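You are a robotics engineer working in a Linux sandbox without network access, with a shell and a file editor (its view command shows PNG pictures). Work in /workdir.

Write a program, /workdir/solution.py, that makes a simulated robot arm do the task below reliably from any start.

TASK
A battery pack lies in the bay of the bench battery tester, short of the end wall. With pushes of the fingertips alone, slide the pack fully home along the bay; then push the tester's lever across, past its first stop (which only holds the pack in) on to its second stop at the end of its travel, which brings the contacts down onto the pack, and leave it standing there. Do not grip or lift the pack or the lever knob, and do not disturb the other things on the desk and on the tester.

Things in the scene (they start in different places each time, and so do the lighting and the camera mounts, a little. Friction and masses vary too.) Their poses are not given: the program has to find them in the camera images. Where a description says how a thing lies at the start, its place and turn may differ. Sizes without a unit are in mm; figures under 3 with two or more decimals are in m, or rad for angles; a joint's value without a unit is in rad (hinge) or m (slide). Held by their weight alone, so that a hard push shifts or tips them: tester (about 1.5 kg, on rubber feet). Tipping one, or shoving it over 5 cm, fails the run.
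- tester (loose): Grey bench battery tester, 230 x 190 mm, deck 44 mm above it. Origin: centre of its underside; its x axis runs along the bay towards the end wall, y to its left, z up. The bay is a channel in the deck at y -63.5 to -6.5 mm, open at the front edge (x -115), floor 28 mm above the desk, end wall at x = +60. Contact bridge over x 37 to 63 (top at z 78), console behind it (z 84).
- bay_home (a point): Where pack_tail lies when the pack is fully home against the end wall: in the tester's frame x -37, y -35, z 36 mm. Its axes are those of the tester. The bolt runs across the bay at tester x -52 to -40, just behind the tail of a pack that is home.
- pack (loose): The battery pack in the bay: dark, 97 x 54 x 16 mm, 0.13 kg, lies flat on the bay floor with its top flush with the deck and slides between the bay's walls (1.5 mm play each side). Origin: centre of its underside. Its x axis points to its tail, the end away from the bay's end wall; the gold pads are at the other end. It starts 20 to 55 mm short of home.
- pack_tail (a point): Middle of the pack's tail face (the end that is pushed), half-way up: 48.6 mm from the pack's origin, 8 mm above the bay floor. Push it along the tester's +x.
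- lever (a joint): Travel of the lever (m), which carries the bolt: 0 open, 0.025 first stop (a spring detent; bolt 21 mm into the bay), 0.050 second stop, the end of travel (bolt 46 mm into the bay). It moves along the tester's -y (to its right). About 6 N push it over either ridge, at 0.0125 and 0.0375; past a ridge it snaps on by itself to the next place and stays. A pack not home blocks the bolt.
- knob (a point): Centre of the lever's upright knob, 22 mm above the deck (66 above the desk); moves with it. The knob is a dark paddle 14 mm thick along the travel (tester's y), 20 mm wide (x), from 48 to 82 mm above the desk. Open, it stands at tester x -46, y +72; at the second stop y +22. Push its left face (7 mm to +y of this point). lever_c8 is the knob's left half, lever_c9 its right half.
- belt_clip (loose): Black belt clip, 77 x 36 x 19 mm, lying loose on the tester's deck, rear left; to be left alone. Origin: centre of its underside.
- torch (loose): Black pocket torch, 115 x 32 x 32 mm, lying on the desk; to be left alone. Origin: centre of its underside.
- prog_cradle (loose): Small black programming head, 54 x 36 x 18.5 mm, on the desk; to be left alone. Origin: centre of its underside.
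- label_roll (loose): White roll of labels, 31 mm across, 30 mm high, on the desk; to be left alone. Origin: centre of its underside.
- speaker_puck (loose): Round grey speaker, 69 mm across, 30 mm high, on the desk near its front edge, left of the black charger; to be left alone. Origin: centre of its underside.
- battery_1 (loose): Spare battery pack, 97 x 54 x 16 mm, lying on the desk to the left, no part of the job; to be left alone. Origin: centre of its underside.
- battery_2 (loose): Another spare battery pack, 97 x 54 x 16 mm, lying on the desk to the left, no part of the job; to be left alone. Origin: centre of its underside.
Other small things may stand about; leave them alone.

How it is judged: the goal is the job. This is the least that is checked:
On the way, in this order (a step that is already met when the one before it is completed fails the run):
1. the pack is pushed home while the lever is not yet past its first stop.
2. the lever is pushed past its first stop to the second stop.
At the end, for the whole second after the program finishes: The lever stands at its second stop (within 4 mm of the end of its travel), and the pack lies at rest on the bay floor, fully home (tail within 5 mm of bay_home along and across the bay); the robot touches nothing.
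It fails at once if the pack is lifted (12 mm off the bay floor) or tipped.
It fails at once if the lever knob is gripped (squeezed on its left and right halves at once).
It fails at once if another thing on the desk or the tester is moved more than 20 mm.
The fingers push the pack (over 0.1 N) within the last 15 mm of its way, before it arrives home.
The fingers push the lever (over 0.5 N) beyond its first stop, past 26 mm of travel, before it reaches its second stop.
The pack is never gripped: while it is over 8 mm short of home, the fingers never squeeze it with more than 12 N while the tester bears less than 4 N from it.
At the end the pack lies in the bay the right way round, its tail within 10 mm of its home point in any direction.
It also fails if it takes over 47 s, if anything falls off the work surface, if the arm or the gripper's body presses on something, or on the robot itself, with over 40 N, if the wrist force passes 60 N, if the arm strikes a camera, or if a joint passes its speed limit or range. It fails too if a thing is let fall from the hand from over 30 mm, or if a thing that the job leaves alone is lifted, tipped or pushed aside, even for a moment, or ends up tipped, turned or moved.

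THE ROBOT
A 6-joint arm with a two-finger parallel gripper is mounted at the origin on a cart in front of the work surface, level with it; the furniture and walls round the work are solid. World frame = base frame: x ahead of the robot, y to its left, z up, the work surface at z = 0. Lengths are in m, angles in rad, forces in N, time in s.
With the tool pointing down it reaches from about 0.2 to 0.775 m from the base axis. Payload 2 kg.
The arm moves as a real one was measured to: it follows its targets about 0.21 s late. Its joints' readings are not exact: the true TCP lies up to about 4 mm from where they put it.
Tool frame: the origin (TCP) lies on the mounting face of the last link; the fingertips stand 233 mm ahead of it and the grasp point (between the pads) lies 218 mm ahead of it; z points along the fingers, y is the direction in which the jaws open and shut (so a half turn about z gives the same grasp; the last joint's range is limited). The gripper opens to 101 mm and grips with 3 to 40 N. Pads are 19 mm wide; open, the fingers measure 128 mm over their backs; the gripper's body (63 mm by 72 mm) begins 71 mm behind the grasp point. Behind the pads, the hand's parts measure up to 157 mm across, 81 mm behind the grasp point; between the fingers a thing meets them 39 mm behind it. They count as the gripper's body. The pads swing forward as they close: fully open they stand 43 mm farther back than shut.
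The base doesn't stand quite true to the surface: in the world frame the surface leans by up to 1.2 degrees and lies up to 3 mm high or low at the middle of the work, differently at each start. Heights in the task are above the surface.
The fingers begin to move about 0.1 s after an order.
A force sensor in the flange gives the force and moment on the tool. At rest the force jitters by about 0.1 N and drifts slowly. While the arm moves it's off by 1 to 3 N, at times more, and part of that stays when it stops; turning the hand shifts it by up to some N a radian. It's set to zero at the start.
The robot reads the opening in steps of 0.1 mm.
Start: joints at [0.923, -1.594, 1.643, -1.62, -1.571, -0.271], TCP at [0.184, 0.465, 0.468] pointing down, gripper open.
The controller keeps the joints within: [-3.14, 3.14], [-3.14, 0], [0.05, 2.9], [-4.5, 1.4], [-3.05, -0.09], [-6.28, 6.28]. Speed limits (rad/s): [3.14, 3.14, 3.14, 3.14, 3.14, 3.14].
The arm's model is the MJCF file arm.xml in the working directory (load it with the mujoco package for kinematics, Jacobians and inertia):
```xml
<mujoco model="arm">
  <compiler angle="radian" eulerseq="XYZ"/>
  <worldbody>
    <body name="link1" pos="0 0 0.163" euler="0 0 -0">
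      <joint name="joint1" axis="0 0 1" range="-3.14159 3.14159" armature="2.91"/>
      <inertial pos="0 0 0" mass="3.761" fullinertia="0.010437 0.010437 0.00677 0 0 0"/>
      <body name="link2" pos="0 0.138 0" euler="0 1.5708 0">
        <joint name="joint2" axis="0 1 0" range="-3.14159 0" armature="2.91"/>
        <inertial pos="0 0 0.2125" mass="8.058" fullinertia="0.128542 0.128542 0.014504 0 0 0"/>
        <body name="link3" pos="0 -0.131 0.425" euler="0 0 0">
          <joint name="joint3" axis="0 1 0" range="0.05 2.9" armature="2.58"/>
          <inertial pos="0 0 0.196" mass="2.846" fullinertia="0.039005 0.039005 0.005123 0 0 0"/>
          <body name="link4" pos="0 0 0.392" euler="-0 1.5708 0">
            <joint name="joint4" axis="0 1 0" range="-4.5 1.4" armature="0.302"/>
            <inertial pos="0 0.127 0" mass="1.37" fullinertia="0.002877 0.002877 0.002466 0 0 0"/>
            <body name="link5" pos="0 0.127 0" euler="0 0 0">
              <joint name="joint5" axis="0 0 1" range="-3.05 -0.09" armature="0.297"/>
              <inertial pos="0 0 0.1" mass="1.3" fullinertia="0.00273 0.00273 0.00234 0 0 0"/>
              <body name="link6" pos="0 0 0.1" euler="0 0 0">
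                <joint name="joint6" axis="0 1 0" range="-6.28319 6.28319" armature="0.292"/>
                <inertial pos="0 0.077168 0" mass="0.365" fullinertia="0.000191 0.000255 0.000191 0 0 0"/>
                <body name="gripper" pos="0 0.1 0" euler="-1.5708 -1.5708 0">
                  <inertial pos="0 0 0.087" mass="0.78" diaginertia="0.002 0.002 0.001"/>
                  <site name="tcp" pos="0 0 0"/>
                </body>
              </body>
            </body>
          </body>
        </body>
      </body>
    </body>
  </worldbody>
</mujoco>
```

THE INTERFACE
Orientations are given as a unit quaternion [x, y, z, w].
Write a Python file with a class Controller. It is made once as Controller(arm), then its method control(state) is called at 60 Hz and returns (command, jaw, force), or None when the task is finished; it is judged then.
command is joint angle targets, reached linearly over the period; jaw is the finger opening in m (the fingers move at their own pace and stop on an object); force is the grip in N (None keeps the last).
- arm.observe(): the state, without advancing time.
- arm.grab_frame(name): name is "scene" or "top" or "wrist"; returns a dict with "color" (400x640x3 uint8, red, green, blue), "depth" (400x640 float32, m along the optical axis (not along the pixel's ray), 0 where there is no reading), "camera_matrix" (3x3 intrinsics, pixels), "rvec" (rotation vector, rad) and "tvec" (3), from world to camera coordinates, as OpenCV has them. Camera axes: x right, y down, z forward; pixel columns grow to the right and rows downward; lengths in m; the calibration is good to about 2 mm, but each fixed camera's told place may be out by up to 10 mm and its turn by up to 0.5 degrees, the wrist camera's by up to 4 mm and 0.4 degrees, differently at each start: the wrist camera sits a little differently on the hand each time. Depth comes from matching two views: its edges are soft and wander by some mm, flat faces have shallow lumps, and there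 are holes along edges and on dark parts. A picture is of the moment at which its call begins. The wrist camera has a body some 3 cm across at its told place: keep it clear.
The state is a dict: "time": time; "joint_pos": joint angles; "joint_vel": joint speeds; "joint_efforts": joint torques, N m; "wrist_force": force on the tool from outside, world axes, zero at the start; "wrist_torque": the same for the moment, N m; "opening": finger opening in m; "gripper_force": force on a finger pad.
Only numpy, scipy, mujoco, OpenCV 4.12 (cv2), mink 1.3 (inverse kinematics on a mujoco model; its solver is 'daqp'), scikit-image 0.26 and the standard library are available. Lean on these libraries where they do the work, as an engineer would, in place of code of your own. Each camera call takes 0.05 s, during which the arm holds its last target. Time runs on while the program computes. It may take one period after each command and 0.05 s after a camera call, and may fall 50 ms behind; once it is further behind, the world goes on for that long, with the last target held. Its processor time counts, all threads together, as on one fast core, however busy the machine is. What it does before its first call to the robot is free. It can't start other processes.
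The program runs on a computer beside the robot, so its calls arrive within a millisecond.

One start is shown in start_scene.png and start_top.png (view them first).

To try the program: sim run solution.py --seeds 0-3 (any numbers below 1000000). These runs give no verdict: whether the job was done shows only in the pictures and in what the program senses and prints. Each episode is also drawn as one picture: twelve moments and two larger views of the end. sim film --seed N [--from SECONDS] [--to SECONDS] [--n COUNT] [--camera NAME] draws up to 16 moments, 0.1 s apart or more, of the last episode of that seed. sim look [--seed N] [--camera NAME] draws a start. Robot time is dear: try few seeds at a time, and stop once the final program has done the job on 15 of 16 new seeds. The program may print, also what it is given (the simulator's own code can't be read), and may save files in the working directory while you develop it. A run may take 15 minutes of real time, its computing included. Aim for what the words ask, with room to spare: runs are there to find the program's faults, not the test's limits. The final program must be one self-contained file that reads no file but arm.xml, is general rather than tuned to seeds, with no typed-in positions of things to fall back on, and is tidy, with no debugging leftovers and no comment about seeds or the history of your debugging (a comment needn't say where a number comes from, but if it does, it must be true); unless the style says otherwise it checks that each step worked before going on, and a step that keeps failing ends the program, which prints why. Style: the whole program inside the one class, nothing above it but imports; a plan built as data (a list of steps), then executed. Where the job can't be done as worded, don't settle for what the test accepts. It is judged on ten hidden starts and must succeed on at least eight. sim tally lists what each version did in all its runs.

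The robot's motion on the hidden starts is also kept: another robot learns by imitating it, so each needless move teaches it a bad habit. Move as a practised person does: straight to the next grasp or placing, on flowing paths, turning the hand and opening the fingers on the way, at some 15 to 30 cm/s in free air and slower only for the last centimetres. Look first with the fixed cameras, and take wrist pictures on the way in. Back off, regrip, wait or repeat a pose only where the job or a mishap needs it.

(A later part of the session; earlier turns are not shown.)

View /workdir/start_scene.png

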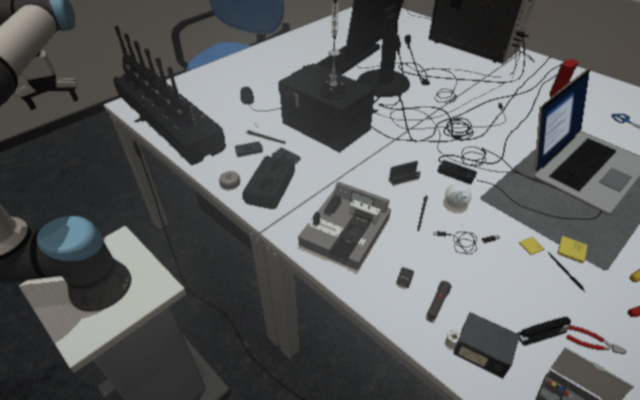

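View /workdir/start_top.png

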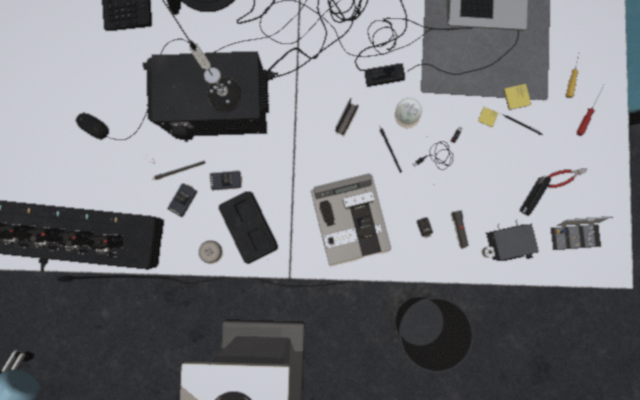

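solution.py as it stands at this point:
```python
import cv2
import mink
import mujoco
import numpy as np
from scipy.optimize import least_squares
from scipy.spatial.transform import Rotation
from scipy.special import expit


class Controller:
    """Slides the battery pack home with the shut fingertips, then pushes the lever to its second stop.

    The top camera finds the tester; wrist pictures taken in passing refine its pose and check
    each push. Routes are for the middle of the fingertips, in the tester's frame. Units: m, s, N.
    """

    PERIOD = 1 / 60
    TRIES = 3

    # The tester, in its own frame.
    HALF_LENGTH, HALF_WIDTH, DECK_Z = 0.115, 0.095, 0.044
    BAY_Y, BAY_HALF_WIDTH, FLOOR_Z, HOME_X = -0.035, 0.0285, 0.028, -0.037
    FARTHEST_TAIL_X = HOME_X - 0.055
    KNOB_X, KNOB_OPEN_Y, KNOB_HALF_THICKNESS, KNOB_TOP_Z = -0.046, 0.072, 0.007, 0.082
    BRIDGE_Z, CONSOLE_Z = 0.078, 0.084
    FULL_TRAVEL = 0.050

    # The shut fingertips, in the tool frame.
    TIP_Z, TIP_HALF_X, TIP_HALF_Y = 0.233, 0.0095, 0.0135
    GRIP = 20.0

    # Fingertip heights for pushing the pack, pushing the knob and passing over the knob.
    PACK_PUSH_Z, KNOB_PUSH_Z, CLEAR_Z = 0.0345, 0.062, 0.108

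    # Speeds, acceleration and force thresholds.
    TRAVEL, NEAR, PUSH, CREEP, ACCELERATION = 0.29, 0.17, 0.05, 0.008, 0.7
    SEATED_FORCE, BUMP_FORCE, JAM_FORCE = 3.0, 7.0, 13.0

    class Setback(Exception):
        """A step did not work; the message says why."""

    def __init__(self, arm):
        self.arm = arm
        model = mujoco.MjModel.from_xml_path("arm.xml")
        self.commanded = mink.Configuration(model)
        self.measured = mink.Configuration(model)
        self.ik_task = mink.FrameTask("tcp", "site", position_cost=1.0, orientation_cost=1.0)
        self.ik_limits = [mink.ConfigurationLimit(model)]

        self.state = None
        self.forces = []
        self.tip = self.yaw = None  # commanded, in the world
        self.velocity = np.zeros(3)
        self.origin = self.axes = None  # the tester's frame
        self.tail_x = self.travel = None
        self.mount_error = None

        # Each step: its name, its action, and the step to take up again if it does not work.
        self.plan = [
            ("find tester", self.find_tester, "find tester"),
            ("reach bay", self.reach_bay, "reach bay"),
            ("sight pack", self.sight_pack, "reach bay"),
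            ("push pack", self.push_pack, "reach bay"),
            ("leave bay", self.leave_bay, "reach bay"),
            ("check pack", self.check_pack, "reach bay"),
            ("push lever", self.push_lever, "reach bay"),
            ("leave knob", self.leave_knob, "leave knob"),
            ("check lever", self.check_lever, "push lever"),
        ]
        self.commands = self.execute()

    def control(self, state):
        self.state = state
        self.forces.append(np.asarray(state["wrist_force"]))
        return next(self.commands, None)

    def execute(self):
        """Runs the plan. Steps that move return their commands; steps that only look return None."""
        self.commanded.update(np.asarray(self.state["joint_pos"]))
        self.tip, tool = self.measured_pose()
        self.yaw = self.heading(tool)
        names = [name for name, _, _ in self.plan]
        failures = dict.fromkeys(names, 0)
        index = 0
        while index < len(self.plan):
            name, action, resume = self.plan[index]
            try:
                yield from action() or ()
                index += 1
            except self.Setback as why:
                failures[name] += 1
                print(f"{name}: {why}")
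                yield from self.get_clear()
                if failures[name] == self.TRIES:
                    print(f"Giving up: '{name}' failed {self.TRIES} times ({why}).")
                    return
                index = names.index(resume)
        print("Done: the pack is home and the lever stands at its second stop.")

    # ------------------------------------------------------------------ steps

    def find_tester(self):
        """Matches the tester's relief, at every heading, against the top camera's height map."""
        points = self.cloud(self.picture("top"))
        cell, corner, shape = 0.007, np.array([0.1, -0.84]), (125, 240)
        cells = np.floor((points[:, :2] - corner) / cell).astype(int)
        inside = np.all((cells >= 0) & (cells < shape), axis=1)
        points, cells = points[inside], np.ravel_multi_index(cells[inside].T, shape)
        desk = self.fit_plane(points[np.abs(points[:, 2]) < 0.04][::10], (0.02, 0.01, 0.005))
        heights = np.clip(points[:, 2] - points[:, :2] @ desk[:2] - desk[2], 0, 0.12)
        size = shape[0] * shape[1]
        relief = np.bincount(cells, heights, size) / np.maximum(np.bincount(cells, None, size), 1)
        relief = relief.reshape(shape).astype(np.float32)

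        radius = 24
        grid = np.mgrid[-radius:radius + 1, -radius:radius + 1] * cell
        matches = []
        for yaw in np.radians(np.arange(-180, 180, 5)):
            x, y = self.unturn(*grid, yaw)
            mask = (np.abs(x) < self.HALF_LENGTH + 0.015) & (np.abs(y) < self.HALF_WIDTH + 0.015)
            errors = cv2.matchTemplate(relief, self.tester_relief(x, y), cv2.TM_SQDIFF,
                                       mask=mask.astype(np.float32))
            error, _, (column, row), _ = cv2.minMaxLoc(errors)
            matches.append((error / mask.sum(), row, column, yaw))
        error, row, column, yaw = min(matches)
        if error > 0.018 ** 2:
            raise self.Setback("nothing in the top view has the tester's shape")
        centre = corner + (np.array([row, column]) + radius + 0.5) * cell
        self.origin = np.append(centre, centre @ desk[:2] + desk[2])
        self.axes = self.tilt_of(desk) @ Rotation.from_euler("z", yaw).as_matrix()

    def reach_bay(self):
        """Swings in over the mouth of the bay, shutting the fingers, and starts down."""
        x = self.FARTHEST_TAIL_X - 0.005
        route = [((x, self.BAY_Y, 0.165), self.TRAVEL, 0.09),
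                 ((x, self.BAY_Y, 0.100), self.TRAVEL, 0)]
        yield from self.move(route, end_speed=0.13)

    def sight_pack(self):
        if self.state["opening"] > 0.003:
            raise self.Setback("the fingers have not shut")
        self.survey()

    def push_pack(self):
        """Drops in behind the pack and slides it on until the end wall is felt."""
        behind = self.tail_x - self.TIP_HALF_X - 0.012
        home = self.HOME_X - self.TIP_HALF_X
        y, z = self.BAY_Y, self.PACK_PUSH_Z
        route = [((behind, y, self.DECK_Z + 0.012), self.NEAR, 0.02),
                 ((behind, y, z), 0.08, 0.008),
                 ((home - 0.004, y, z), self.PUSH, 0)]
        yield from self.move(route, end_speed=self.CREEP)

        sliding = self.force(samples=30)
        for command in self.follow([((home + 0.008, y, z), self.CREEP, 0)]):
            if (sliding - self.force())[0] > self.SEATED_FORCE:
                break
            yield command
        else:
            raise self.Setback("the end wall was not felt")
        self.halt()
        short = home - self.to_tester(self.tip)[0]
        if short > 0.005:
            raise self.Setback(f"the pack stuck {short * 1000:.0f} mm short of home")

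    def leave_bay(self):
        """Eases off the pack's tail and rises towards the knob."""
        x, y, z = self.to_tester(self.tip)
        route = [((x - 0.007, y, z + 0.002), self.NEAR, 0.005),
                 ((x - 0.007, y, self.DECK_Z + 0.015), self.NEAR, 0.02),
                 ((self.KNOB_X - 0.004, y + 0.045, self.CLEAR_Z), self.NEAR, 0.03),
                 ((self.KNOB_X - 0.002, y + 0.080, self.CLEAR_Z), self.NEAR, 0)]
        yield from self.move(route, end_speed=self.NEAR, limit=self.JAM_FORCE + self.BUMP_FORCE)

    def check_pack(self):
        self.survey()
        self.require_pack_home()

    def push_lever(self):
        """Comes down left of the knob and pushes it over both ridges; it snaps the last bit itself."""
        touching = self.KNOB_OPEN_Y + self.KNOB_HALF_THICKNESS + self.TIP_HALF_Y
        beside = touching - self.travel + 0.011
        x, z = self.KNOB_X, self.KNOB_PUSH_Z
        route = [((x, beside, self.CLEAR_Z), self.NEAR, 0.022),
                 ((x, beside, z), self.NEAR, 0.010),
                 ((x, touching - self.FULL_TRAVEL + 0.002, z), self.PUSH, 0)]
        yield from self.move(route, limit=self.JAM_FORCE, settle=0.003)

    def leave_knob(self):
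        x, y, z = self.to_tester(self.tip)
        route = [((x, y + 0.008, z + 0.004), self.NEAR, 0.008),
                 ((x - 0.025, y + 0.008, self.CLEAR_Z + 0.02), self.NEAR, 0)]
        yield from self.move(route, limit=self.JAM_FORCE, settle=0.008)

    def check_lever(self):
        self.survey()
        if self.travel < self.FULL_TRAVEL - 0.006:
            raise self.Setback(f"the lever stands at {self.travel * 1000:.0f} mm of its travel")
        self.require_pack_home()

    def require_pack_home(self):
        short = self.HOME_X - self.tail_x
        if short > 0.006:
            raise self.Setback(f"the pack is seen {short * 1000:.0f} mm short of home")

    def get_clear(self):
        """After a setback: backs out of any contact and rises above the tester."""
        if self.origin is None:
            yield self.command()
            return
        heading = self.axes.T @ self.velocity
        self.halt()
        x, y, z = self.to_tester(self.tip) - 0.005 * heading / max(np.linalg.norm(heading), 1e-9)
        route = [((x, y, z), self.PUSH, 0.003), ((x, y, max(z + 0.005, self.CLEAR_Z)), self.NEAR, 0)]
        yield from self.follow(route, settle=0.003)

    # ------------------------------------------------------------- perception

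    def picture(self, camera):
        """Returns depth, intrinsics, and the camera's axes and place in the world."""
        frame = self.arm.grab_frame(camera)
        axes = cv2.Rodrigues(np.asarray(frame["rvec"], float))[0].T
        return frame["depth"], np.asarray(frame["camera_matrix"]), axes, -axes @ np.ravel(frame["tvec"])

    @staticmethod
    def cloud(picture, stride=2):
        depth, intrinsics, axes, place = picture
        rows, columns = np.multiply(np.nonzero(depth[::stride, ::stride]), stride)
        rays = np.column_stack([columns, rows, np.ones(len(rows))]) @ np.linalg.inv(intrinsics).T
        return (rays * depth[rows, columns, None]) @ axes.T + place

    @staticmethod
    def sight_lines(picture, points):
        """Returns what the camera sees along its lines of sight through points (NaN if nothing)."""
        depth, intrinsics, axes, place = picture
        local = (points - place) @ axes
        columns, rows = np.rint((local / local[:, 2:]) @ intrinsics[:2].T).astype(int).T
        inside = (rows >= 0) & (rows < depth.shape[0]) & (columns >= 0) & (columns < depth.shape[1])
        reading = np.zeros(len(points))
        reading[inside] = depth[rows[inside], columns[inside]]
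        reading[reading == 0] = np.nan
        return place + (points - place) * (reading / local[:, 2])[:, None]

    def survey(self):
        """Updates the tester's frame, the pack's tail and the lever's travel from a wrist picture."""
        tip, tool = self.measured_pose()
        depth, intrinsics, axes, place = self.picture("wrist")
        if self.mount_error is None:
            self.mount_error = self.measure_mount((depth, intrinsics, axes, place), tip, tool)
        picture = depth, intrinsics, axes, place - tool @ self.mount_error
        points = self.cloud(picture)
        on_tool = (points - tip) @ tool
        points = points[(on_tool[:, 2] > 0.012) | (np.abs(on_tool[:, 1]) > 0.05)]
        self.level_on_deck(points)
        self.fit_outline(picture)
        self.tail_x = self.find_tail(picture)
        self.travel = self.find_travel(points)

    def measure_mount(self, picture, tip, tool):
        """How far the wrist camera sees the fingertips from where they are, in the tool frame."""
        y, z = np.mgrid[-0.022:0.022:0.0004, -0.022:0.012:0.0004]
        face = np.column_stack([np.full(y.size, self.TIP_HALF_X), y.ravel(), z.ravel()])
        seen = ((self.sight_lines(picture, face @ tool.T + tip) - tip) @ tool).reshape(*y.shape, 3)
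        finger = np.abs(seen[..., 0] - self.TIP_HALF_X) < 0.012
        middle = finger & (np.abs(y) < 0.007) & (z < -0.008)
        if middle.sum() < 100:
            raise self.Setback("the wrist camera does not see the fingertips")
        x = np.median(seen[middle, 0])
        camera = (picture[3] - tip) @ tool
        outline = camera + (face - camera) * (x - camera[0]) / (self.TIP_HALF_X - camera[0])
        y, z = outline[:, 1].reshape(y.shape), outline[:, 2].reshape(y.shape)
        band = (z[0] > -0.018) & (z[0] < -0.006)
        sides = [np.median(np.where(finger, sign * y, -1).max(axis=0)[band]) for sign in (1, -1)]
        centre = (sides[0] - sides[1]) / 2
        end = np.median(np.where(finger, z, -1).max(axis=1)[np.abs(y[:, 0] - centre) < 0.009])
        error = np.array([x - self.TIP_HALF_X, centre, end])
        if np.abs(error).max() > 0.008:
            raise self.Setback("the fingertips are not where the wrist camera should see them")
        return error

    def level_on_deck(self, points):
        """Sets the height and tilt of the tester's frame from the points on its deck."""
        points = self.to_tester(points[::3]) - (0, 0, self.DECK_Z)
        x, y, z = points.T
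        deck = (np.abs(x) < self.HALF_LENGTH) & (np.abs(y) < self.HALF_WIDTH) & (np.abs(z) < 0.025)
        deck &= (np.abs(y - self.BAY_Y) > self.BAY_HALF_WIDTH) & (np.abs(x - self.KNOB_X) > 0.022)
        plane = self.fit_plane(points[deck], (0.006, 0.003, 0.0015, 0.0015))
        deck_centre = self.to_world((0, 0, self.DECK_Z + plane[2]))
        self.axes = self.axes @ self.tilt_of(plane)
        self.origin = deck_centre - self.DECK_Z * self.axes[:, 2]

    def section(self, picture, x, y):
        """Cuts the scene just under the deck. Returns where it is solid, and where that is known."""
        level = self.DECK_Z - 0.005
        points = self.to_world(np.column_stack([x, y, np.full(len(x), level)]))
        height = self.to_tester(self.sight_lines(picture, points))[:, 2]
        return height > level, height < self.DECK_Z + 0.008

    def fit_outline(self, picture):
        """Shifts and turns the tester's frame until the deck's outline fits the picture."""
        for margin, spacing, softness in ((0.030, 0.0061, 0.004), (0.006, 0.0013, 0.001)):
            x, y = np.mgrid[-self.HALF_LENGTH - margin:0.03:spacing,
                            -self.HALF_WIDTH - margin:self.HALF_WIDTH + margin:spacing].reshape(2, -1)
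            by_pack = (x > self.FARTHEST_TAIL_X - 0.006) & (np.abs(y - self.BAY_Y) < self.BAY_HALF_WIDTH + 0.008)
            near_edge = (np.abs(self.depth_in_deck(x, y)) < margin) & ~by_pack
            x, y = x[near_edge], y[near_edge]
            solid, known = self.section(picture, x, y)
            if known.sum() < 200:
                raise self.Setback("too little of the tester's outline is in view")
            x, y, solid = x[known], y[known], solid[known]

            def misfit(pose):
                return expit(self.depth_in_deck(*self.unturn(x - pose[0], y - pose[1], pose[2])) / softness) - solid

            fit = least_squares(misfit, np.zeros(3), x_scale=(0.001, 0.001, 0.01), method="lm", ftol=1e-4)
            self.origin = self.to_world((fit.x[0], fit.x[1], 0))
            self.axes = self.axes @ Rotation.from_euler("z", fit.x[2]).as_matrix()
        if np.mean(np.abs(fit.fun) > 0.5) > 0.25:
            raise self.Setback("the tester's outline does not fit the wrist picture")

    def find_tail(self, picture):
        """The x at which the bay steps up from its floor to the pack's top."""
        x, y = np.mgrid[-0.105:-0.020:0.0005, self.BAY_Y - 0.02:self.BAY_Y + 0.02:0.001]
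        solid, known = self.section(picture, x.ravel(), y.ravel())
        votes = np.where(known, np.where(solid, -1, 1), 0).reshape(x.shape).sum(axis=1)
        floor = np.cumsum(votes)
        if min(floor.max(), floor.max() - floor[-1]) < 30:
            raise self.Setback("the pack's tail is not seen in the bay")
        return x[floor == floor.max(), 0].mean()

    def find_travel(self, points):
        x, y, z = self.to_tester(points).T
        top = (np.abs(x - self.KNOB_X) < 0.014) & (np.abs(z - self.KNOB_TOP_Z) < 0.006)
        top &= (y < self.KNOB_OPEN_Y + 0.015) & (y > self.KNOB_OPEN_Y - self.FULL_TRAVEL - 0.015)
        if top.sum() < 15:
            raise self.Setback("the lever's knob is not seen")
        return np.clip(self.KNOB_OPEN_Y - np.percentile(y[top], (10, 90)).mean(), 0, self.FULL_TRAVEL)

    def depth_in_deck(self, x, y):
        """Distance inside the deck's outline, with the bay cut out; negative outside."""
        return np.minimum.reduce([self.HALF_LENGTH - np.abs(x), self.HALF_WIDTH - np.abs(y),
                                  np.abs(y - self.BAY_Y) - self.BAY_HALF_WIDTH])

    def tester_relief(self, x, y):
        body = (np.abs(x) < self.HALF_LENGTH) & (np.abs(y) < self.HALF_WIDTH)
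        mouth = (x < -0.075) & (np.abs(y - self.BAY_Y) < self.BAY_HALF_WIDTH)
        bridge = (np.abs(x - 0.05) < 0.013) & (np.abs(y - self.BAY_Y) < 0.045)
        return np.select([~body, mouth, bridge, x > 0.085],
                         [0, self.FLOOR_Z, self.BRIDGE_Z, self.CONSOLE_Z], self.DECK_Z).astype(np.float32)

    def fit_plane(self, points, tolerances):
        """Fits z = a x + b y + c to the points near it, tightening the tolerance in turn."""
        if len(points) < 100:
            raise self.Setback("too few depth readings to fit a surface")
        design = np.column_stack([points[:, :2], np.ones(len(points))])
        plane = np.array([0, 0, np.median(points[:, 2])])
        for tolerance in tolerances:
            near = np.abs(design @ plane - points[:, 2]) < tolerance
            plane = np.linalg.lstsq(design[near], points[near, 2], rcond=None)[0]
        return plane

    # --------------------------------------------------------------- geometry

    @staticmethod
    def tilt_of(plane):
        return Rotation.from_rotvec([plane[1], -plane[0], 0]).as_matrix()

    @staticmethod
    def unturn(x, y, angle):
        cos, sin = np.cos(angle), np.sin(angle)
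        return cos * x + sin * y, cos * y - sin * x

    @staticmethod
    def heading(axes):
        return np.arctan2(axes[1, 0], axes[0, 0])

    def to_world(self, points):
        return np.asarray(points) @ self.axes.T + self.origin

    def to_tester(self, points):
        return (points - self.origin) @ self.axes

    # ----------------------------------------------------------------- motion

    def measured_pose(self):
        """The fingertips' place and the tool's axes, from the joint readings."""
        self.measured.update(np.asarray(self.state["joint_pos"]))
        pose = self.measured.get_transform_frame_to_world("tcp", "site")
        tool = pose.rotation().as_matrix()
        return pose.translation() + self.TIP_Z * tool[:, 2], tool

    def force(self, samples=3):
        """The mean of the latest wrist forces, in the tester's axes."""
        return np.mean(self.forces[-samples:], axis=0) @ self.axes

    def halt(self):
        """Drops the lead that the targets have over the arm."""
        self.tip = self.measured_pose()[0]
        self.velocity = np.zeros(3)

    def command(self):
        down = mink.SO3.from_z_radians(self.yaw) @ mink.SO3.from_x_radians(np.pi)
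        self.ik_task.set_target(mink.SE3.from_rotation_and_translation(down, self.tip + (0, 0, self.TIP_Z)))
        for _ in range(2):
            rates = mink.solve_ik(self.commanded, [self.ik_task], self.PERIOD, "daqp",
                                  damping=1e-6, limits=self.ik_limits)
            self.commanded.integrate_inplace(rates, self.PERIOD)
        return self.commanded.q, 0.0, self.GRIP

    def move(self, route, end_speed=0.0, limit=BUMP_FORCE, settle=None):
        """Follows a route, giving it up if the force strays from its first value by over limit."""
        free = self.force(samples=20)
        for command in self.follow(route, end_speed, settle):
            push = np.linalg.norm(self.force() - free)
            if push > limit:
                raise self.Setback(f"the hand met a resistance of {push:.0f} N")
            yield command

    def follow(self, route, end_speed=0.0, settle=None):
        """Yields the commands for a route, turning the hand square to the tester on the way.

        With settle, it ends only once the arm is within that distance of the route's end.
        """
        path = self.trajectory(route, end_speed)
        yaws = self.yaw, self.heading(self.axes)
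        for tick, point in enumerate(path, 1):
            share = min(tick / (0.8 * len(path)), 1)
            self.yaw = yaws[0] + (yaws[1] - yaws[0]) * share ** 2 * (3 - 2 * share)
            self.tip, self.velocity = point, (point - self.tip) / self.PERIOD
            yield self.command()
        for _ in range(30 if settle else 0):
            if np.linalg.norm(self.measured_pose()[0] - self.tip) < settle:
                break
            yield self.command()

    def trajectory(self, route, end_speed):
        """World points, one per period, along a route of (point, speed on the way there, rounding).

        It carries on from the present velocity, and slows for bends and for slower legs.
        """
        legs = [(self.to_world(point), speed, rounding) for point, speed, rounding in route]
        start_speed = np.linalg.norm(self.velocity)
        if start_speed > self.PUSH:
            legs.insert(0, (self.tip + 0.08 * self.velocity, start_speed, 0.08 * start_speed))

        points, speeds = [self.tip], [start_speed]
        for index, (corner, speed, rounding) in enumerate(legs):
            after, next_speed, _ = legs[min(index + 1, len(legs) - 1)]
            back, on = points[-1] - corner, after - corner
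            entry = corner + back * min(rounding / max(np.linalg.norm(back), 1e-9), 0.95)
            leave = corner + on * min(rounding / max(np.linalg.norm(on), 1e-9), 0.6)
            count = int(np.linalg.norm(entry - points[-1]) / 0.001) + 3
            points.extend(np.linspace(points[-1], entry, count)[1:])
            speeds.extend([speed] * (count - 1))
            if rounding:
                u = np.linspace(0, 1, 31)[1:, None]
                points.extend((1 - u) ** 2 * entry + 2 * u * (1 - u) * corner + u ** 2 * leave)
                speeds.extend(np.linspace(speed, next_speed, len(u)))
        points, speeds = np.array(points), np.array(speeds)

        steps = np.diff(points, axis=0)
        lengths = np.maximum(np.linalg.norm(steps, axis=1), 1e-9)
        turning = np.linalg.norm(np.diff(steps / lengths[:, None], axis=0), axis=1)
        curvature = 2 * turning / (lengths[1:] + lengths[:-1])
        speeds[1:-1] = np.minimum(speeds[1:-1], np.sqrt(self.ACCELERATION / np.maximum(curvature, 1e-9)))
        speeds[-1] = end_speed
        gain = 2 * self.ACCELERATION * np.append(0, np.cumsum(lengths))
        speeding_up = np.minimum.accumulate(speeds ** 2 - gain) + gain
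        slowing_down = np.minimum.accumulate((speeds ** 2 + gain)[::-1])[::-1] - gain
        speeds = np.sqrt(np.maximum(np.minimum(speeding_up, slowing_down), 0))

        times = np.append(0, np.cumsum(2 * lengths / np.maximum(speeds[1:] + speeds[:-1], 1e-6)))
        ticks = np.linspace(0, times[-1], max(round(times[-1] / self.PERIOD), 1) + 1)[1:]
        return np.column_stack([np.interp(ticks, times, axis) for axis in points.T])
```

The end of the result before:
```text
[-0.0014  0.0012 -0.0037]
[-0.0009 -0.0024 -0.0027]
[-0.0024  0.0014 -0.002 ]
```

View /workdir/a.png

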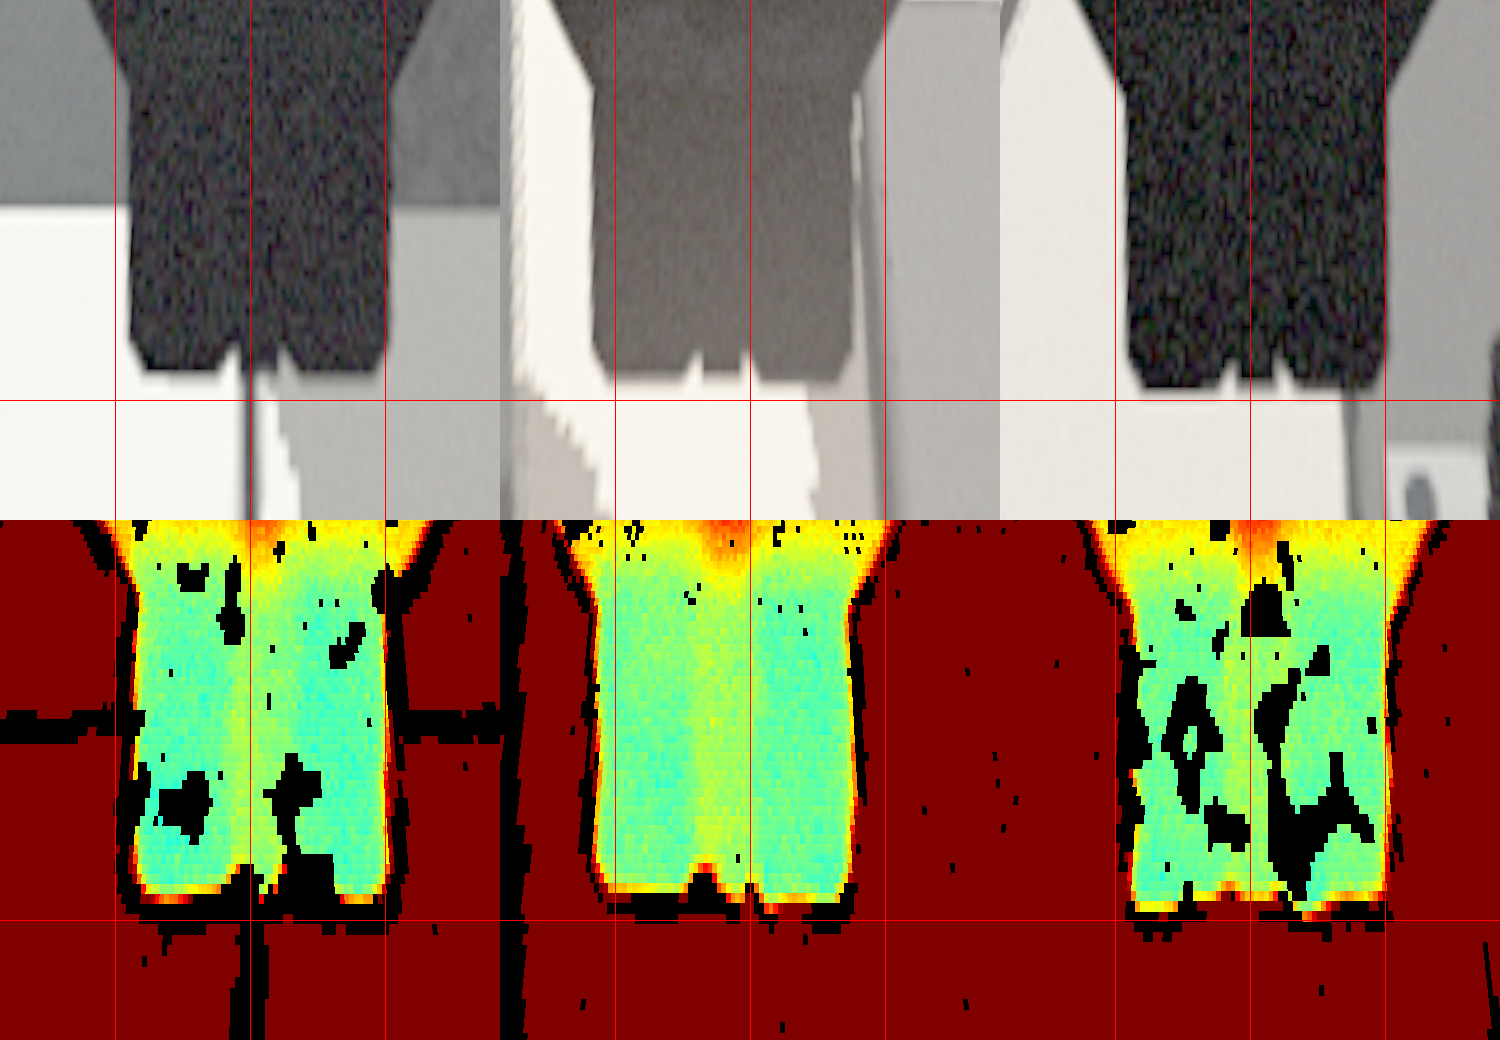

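```bash
cd /workdir; python - <<'E'
s=open('solution.py').read()
s=s.replace("""        middle = finger & (np.abs(y) < 0.007) & (z < -0.008)
        if middle.sum() < 100:""","""        flat = finger & (z < -0.008)
        if flat.sum() < 100:""").replace("seen[middle, 0]","seen[flat, 0]")
open('solution.py','w').write(s)
E
cat > devtail.py <<'E'

import pickle, time
Base = Controller
class Controller(Base):
    TOUCH = False
    def __init__(s, arm):
        super().__init__(arm); s.log=[]; s.pics=[]; s.step=None
        if s.TOUCH: s.plan.insert(3, ("touch", s.touch, "touch"))
        def wrap(n,a):
            def f():
                s.step=n; return a()
            return f
        s.plan=[(n,wrap(n,a),r) for n,a,r in s.plan]
        g=arm.grab_frame
        class A:
            def grab_frame(_,n):
                f=g(n); s.pics.append((s.step,s.state,f)); return f
        s.arm=A()
    def touch(s):
        x=s.tail_x-.024
        yield from s.move([((x,-.035,.06),.1,.01),((x,-.035,.037),.05,0)],settle=.001)
        f=s.force(10)
        for c in s.follow([((x,-.035,.020),.004,0)]):
            if (s.force()-f)[2]>2.5: break
            yield c
        s.halt(); print('FLOOR', s.to_tester(s.tip)*1e3)
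        yield from s.follow([((x,-.035,.06),.05,0)],settle=.002)
    def survey(s):
        t=time.process_time(); super().survey()
        print(f"{s.state['time']:.2f} {s.step}: o={(s.origin*1e3).round(1)} yaw={np.degrees(s.heading(s.axes)):.1f} tail={s.tail_x*1e3:.1f} trav={s.travel*1e3:.1f} mount={(s.mount_error*1e3).round(1)} tip={(s.to_tester(s.measured_pose()[0])*1e3).round()}")
    def leave_bay(s):
        print('seated at face x', round(s.to_tester(s.tip)[0]*1e3+9.5,1)); return super().leave_bay()
    def control(s, st):
        r=super().control(st)
        if r is None:
            pickle.dump((s.log,s.pics),open(f'data/r{time.time():.3f}.pkl','wb'))
        elif s.origin is not None:
            s.log.append(dict(t=st['time'],step=s.step,cmd=s.tip.copy(),tip=s.measured_pose()[0],o=s.origin,ax=s.axes,F=st['wrist_force'],q=st['joint_pos'],qc=r[0],op=st['opening']))
        return r
E
cat solution.py devtail.py | sed 's/TOUCH = False/TOUCH = True/' > dev.py; sim run dev.py --seeds 3-6 --film
cat > plot.py <<'E'
import pickle,glob,sys,numpy as np,cv2
rows=[]
for p in sorted(glob.glob('data/r*.pkl'))[-int(sys.argv[1]):]:
    log,pics=pickle.load(open(p,'rb'));im=np.full((400,1800,3),255,'u1')
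    t=np.array([l['t'] for l in log]);P=np.array([(l['tip']-l['o'])@l['ax'] for l in log])*1e3;F=np.array([l['F']@l['ax'] for l in log])
    W=np.array([l['tip'] for l in log]);v=np.linalg.norm(np.gradient(W,t,axis=0),axis=1)
    def pl(x,y,c): cv2.polylines(im,[np.c_[x,y].astype('i4')],False,c)
    X=t*1200/t[-1]
    for f in range(-15,16,5): pl([0,1200],[200-f*12]*2,(210,)*3)
    for s in range(int(t[-1])+1): pl([s*1200/t[-1]]*2,[0,400],(230,)*3)
    for i,c in enumerate([(0,0,255),(0,160,0),(255,0,0)]): pl(X,200-F[:,i]*12,c)
    pl(X,398-v*600,(0,0,0))
    for i in range(1,len(log)):
        if log[i]['step']!=log[i-1]['step']: cv2.putText(im,log[i]['step'],(int(X[i]),15),0,.4,(0,0,0));pl([X[i]]*2,[0,400],(150,)*3)
    k=t>3
    pl(1480+P[k,0]*2,390-P[k,2]*2,(0,0,255));pl(1480+np.array([-115,-37,-37,0])*2,390-np.array([28,28,44,44])*2,(0,0,0))
    pl(1560+P[k,1]*2,390-P[k,2]*2,(255,0,0));pl(1560+np.array([-63.5,-63.5,-6.5,-6.5,65,65,79,79,95])*2,390-np.array([44,28,28,44,44,82,82,44,44])*2,(0,0,0))
    rows.append(im)
cv2.imwrite('a.png',np.vstack(rows))
E
python plot.py 4
```

View /workdir/a.png

```text
seed 3: ran (19.18 s, 0.13 s of it while the program computed)
  peaks (forces smoothed over 0.04 s; joint_speed as a share of its limit): {'wrist_N': 10.99, 'joint_speed': 0.28}
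  printed:
    4.02 sight pack: o=[ 611.4 -378.9   -7.1] yaw=3.0 tail=-85.0 trav=1.8 mount=[ 1.5 -0.  -3.3] tip=[-97. -34. 133.]
    FLOOR [-108.98216872  -35.05583197   30.69968704]
    seated at face x -36.9
    10.75 check pack: o=[ 611.2 -379.2   -6.9] yaw=3.2 tail=-34.0 trav=0.8 mount=[ 1.5 -0.  -3.3] tip=[-49.  13. 101.]
    13.53 check lever: o=[ 611.9 -379.9   -6.8] yaw=2.8 tail=-52.5 trav=48.4 mount=[ 1.5 -0.  -3.3] tip=[-69.  52. 121.]
    check lever: the pack is seen 16 mm short of home
    15.55 check lever: o=[ 611.8 -380.    -6.7] yaw=2.9 tail=-52.0 trav=48.3 mount=[ 1.5 -0.  -3.3] tip=[-68.  52. 121.]
    check lever: the pack is seen 15 mm short of home
    17.57 check lever: o=[ 612.  -379.9   -6.7] yaw=2.9 tail=-52.5 trav=48.7 mount=[ 1.5 -0.  -3.3] tip=[-68.  52. 121.]
    check lever: the pack is seen 16 mm short of home
    Giving up: 'check lever' failed 3 times (the pack is seen 16 mm short of home).
seed 4: ran (27.83 s, 0.13 s of it while the program computed)
  peaks (forces smoothed over 0.04 s; joint_speed as a share of its limit): {'wrist_N': 11.57, 'joint_speed': 0.29}
  printed:
    reach bay: the hand met a resistance of 7 N
    4.72 sight pack: o=[ 599.2 -384.4   -0.8] yaw=-13.9 tail=-67.0 trav=1.4 mount=[0.5 0.2 1.8] tip=[-106.  -27.  125.]
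    FLOOR [-90.97455563 -35.05949368  31.45697541]
    seated at face x -37.6
    10.73 check pack: o=[ 598.4 -385.    -0.6] yaw=-13.9 tail=-33.0 trav=0.8 mount=[0.5 0.2 1.8] tip=[-49.  14. 101.]
    push lever: the hand met a resistance of 13 N
    13.80 sight pack: o=[ 599.3 -384.6   -0.9] yaw=-13.8 tail=-33.2 trav=1.0 mount=[0.5 0.2 1.8] tip=[-96. -32. 129.]
    FLOOR [-57.22832859 -35.04675281  31.37414052]
    seated at face x -37.8
    19.40 check pack: o=[ 598.1 -385.1   -0.6] yaw=-13.8 tail=-32.5 trav=0.6 mount=[0.5 0.2 1.8] tip=[-48.  14. 101.]
    22.18 check lever: o=[ 599.2 -385.8   -0.6] yaw=-13.9 tail=-52.0 trav=48.6 mount=[0.5 0.2 1.8] tip=[-69.  53. 121.]
    check lever: the pack is seen 15 mm short of home
    24.20 check lever: o=[ 599.  -385.8   -0.6] yaw=-13.7 tail=-52.5 trav=48.4 mount=[0.5 0.2 1.8] tip=[-68.  53. 121.]
    check lever: the pack is seen 16 mm short of home
    26.22 check lever: o=[ 599.2 -385.9   -0.6] yaw=-13.8 tail=-52.5 trav=48.4 mount=[0.5 0.2 1.8] tip=[-68.  52. 121.]
    check lever: the pack is seen 16 mm short of home
    Giving up: 'check lever' failed 3 times (the pack is seen 16 mm short of home).
seed 5: ran (18.57 s, 0.12 s of it while the program computed)
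  peaks (forces smoothed over 0.04 s; joint_speed as a share of its limit): {'wrist_N': 11.52, 'joint_speed': 0.3}
  printed:
    3.69 sight pack: o=[ 553.2 -323.    -6.5] yaw=-7.3 tail=-88.0 trav=1.6 mount=[ 3.5  1.1 -1.1] tip=[-99. -30. 130.]
    FLOOR [-111.97810049  -35.02519942   31.4069232 ]
    seated at face x -37.9
    10.16 check pack: o=[ 553.2 -323.    -6.3] yaw=-7.2 tail=-34.0 trav=0.9 mount=[ 3.5  1.1 -1.1] tip=[-50.  13. 101.]
    12.94 check lever: o=[ 553.1 -323.6   -6. ] yaw=-7.4 tail=-52.5 trav=48.9 mount=[ 3.5  1.1 -1.1] tip=[-68.  53. 121.]
    check lever: the pack is seen 16 mm short of home
    14.94 check lever: o=[ 553.3 -323.7   -6. ] yaw=-7.4 tail=-52.5 trav=48.7 mount=[ 3.5  1.1 -1.1] tip=[-68.  52. 121.]
    check lever: the pack is seen 16 mm short of home
    16.96 check lever: o=[ 553.3 -323.5   -6. ] yaw=-7.4 tail=-52.0 trav=49.3 mount=[ 3.5  1.1 -1.1] tip=[-68.  52. 121.]
    check lever: the pack is seen 15 mm short of home
    Giving up: 'check lever' failed 3 times (the pack is seen 15 mm short of home).
seed 6: ran (30.84 s, 0.14 s of it while the program computed)
  peaks (forces smoothed over 0.04 s; joint_speed as a share of its limit): {'wrist_N': 12.96, 'joint_speed': 0.28}
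  printed:
    reach bay: the hand met a resistance of 7 N
    4.64 sight pack: o=[ 596.3 -340.3   -2.8] yaw=-4.0 tail=-54.2 trav=1.9 mount=[ 1.1  1.4 -5.6] tip=[-96. -34. 142.]
    FLOOR [-78.22789914 -35.04720092  31.90298405]
    seated at face x -37.4
    10.43 check pack: o=[ 595.1 -340.7   -2.6] yaw=-4.0 tail=-32.5 trav=0.9 mount=[ 1.1  1.4 -5.6] tip=[-48.  13. 101.]
    push lever: the hand met a resistance of 13 N
    13.47 sight pack: o=[ 596.2 -340.5   -2.8] yaw=-4.1 tail=-33.5 trav=1.9 mount=[ 1.1  1.4 -5.6] tip=[-96. -32. 129.]
    FLOOR [-57.49446383 -35.04369968  31.87538889]
    seated at face x -37.2
    19.02 check pack: o=[ 595.1 -340.6   -2.6] yaw=-4.0 tail=-32.0 trav=0.8 mount=[ 1.1  1.4 -5.6] tip=[-48.  13. 101.]
    push lever: the hand met a resistance of 13 N
    22.06 sight pack: o=[ 596.2 -340.1   -2.8] yaw=-3.9 tail=-33.5 trav=1.8 mount=[ 1.1  1.4 -5.6] tip=[-96. -32. 129.]
    FLOOR [-57.48593912 -35.03228678  31.89608438]
    seated at face x -37.4
    27.56 check pack: o=[ 595.3 -340.7   -2.6] yaw=-3.9 tail=-33.0 trav=1.2 mount=[ 1.1  1.4 -5.6] tip=[-49.  13. 101.]
    push lever: the hand met a resistance of 13 N
    Giving up: 'push lever' failed 3 times (the hand met a resistance of 13 N).
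seed 3 drawn, picture: /workdir/pics/film_13_3.png
seed 4 drawn, picture: /workdir/pics/film_13_4.png
seed 5 drawn, picture: /workdir/pics/film_13_5.png
seed 6 drawn, picture: /workdir/pics/film_13_6.png
4 run
```

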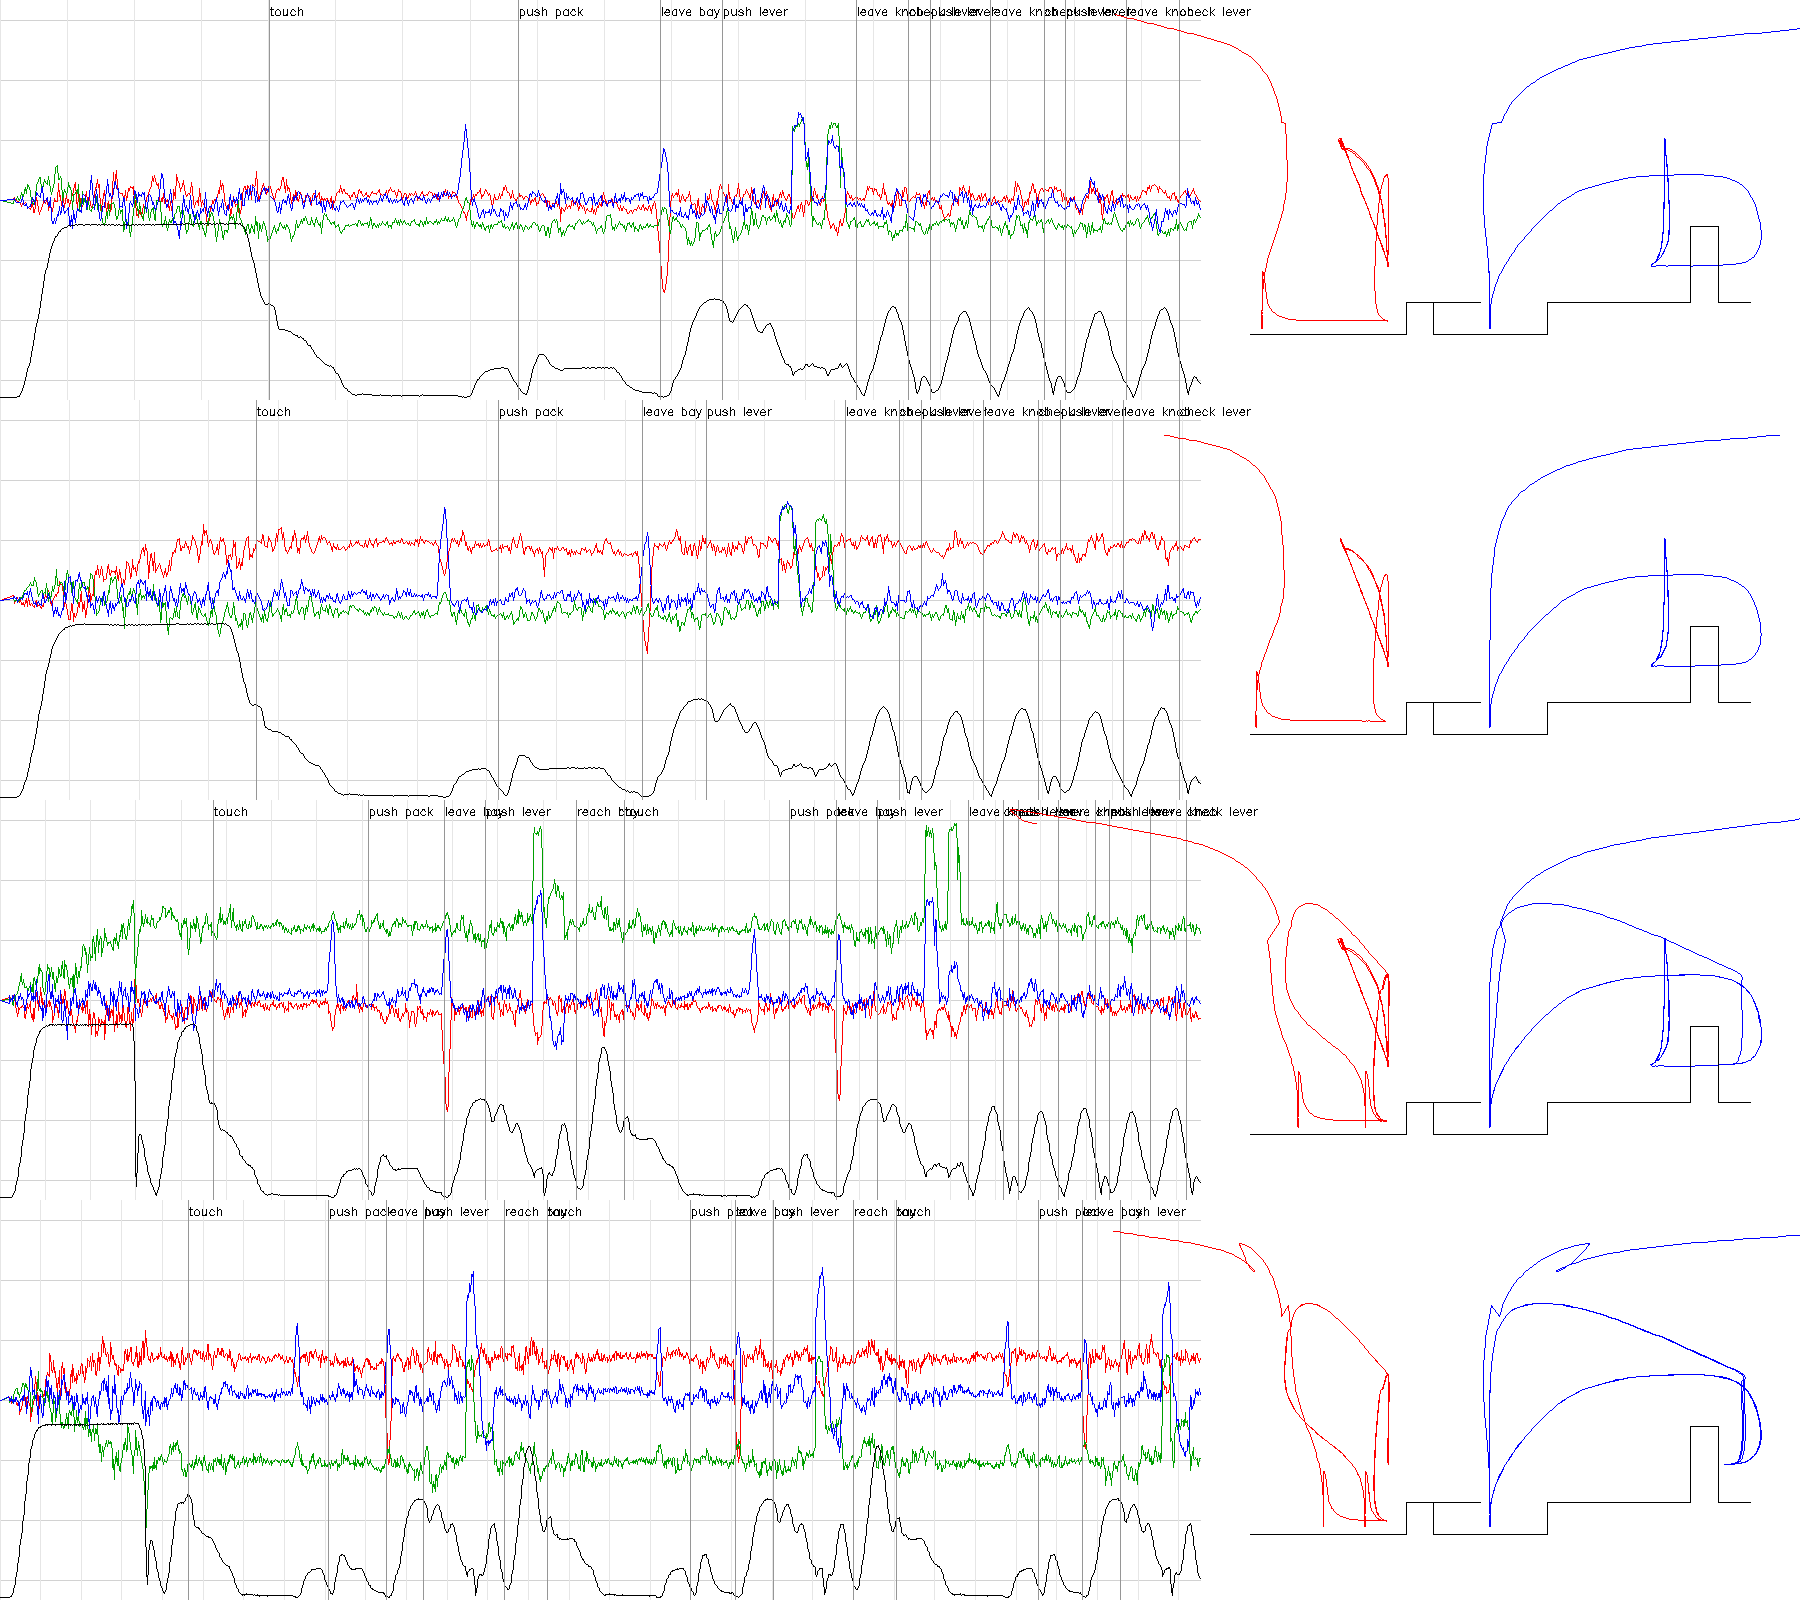

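```bash
cd /workdir; cat > lev.py <<'E'
import pickle,glob,sys,numpy as np
for p in sorted(glob.glob('data/r*.pkl'))[-4:][:2]:
    log,pics=pickle.load(open(p,'rb'));L=[l for l in log if l['step']=='push lever'];F0=np.mean([l['F']@l['ax'] for l in L[:20]],0);print()
    for l in L[40:125:2]: P=(l['tip']-l['o'])@l['ax']*1e3;print(round(l['t'],2),round(92.5-P[1],1),round(P[2],1),(l['F']@l['ax']-F0).round(1))
E
python lev.py
```

View /workdir/pics/film_13_3.png

```text

11.47 -6.9 87.0 [-1.   0.6  0.2]
11.5 -7.7 83.0 [-0.3  0.8  0.1]
11.53 -8.1 79.3 [-0.8  1.2  0.5]
11.57 -8.1 75.9 [-0.8  1.5  0.4]
11.6 -7.7 72.9 [-0.1  0.4 -0.2]
11.63 -6.9 70.4 [-0.1  0.2  0.4]
11.67 -5.8 68.4 [ 0.2  0.5 -0.4]
11.7 -4.5 66.8 [-0.2  0.5  0.2]
11.73 -3.1 65.5 [ 0.1  0.9 -0.5]
11.77 -1.6 64.6 [-0.3  0.1  0. ]
11.8 -0.1 63.9 [-1.8  8.5  6.3]
11.83 1.1 63.5 [-1.8  8.1  6.8]
11.87 2.5 63.2 [-0.9  8.5  6.8]
11.9 4.1 63.0 [-1.3  8.5  7.7]
11.93 5.7 62.9 [-0.6  8.9  7.6]
11.97 7.3 62.7 [-1.8  8.9  7.4]
12.0 9.0 62.6 [-0.4  5.8  3.9]
12.03 10.9 62.5 [-0.8  5.9  4.8]
12.07 12.6 62.4 [-0.3  3.1  2.4]
12.1 14.5 62.3 [-0.4  0.2  0.6]
12.13 16.3 62.2 [0.6 0.9 0.3]
12.17 18.0 62.1 [0.1 0.3 0.1]
12.2 19.7 62.1 [-0.7  0.5  0.3]
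12.23 21.4 62.1 [-0.4  0.   0.7]
12.27 23.1 62.0 [-0.5  0.8  0.7]
12.3 24.7 62.0 [-0.8  4.   2.1]
12.33 25.9 62.0 [-2.   7.9  5.5]
12.37 27.3 62.0 [-2.7  8.3  5.3]
12.4 28.9 62.0 [-2.5  8.4  5.9]
12.43 30.5 62.0 [-2.9  8.7  4.9]
12.47 32.1 62.0 [-3.3  8.4  5. ]
12.5 33.8 62.0 [-2.3  6.7  4.2]
12.53 35.7 62.0 [-2.5  6.6  3.8]
12.57 37.5 62.0 [-1.7  4.   2.7]
12.6 39.3 62.0 [-0.1  0.6  0.4]
12.63 41.2 62.0 [0.2 0.3 0.2]
12.67 42.7 62.0 [-0.3  0.5  0.4]
12.7 43.9 62.0 [-0.4  0.6  0. ]
12.73 44.9 62.0 [-0.1  0.5  0. ]
13.87 39.9 120.4 [-0.3  0.1 -0.2]
13.9 39.9 120.3 [-0.4  0.3  0. ]
13.93 39.9 120.3 [-0.5  0.3  0.3]
13.97 40.0 120.4 [-0.5  0.2  0.3]

10.88 -6.7 87.1 [0.3 0.2 0.1]
10.91 -7.5 83.2 [-0.6  0.4  0.2]
10.94 -7.9 79.5 [ 0.6  0.3 -0.3]
10.97 -8.0 76.0 [0.5 1.3 0.5]
11.01 -7.6 73.0 [ 0.4  0.8 -0.1]
11.04 -6.8 70.5 [0.4 1.1 1.1]
11.07 -5.7 68.5 [0.9 1.4 0.3]
11.11 -4.4 66.9 [ 0.6  1.2 -0.1]
11.14 -3.0 65.6 [ 1.   1.4 -0.2]
11.18 -1.5 64.7 [ 0.4  1.  -0.4]
11.21 -0.1 64.0 [-0.6  8.2  6.8]
11.24 1.0 63.6 [-0.7  8.8  7.2]
11.28 2.5 63.3 [-1.   9.1  7.4]
11.31 4.0 63.0 [-1.3  9.4  7.7]
11.34 5.6 62.9 [-1.1  8.6  8. ]
11.38 7.3 62.8 [-1.6  9.3  7.8]
11.41 9.0 62.7 [-0.2  6.1  5.3]
11.44 10.8 62.5 [-0.4  6.5  6.2]
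11.47 12.6 62.5 [-0.6  3.9  3.7]
11.51 14.5 62.4 [ 0.2  0.8 -0.2]
11.54 16.3 62.2 [0.3 0.1 0.1]
11.57 18.0 62.1 [ 0.7  0.9 -0.1]
11.61 19.7 62.1 [1.  1.5 0.4]
11.64 21.4 62.0 [0.4 0.9 0.9]
11.68 23.1 62.0 [0.5 0.4 0.5]
11.71 24.7 62.0 [0.  3.7 1.2]
11.74 25.9 62.0 [-1.4  8.1  3.9]
11.78 27.3 62.0 [-2.   8.1  4.4]
11.81 28.8 62.0 [-2.3  8.   3.9]
11.84 30.4 62.0 [-1.4  8.5  4.7]
11.88 32.1 62.0 [-1.4  7.8  4.9]
11.91 33.7 62.0 [-1.3  6.5  3.2]
11.94 35.7 62.0 [-0.7  6.8  1.9]
11.97 37.4 62.0 [-0.4  4.6  1.8]
12.01 39.3 62.0 [ 0.3  1.4 -0.2]
12.04 41.1 62.0 [ 0.4  0.8 -0.3]
12.07 42.7 62.0 [ 0.3  1.2 -0.6]
12.11 43.9 62.0 [1.3 0.7 0.3]
12.14 44.9 62.0 [0.2 0.7 0.5]
13.28 39.8 120.3 [ 0.5  0.  -0.4]
13.31 39.8 120.1 [ 0.5  0.  -0.4]
13.34 39.8 120.2 [0.4 0.2 0.3]
13.38 39.8 120.2 [-0.   0.5  0. ]
```

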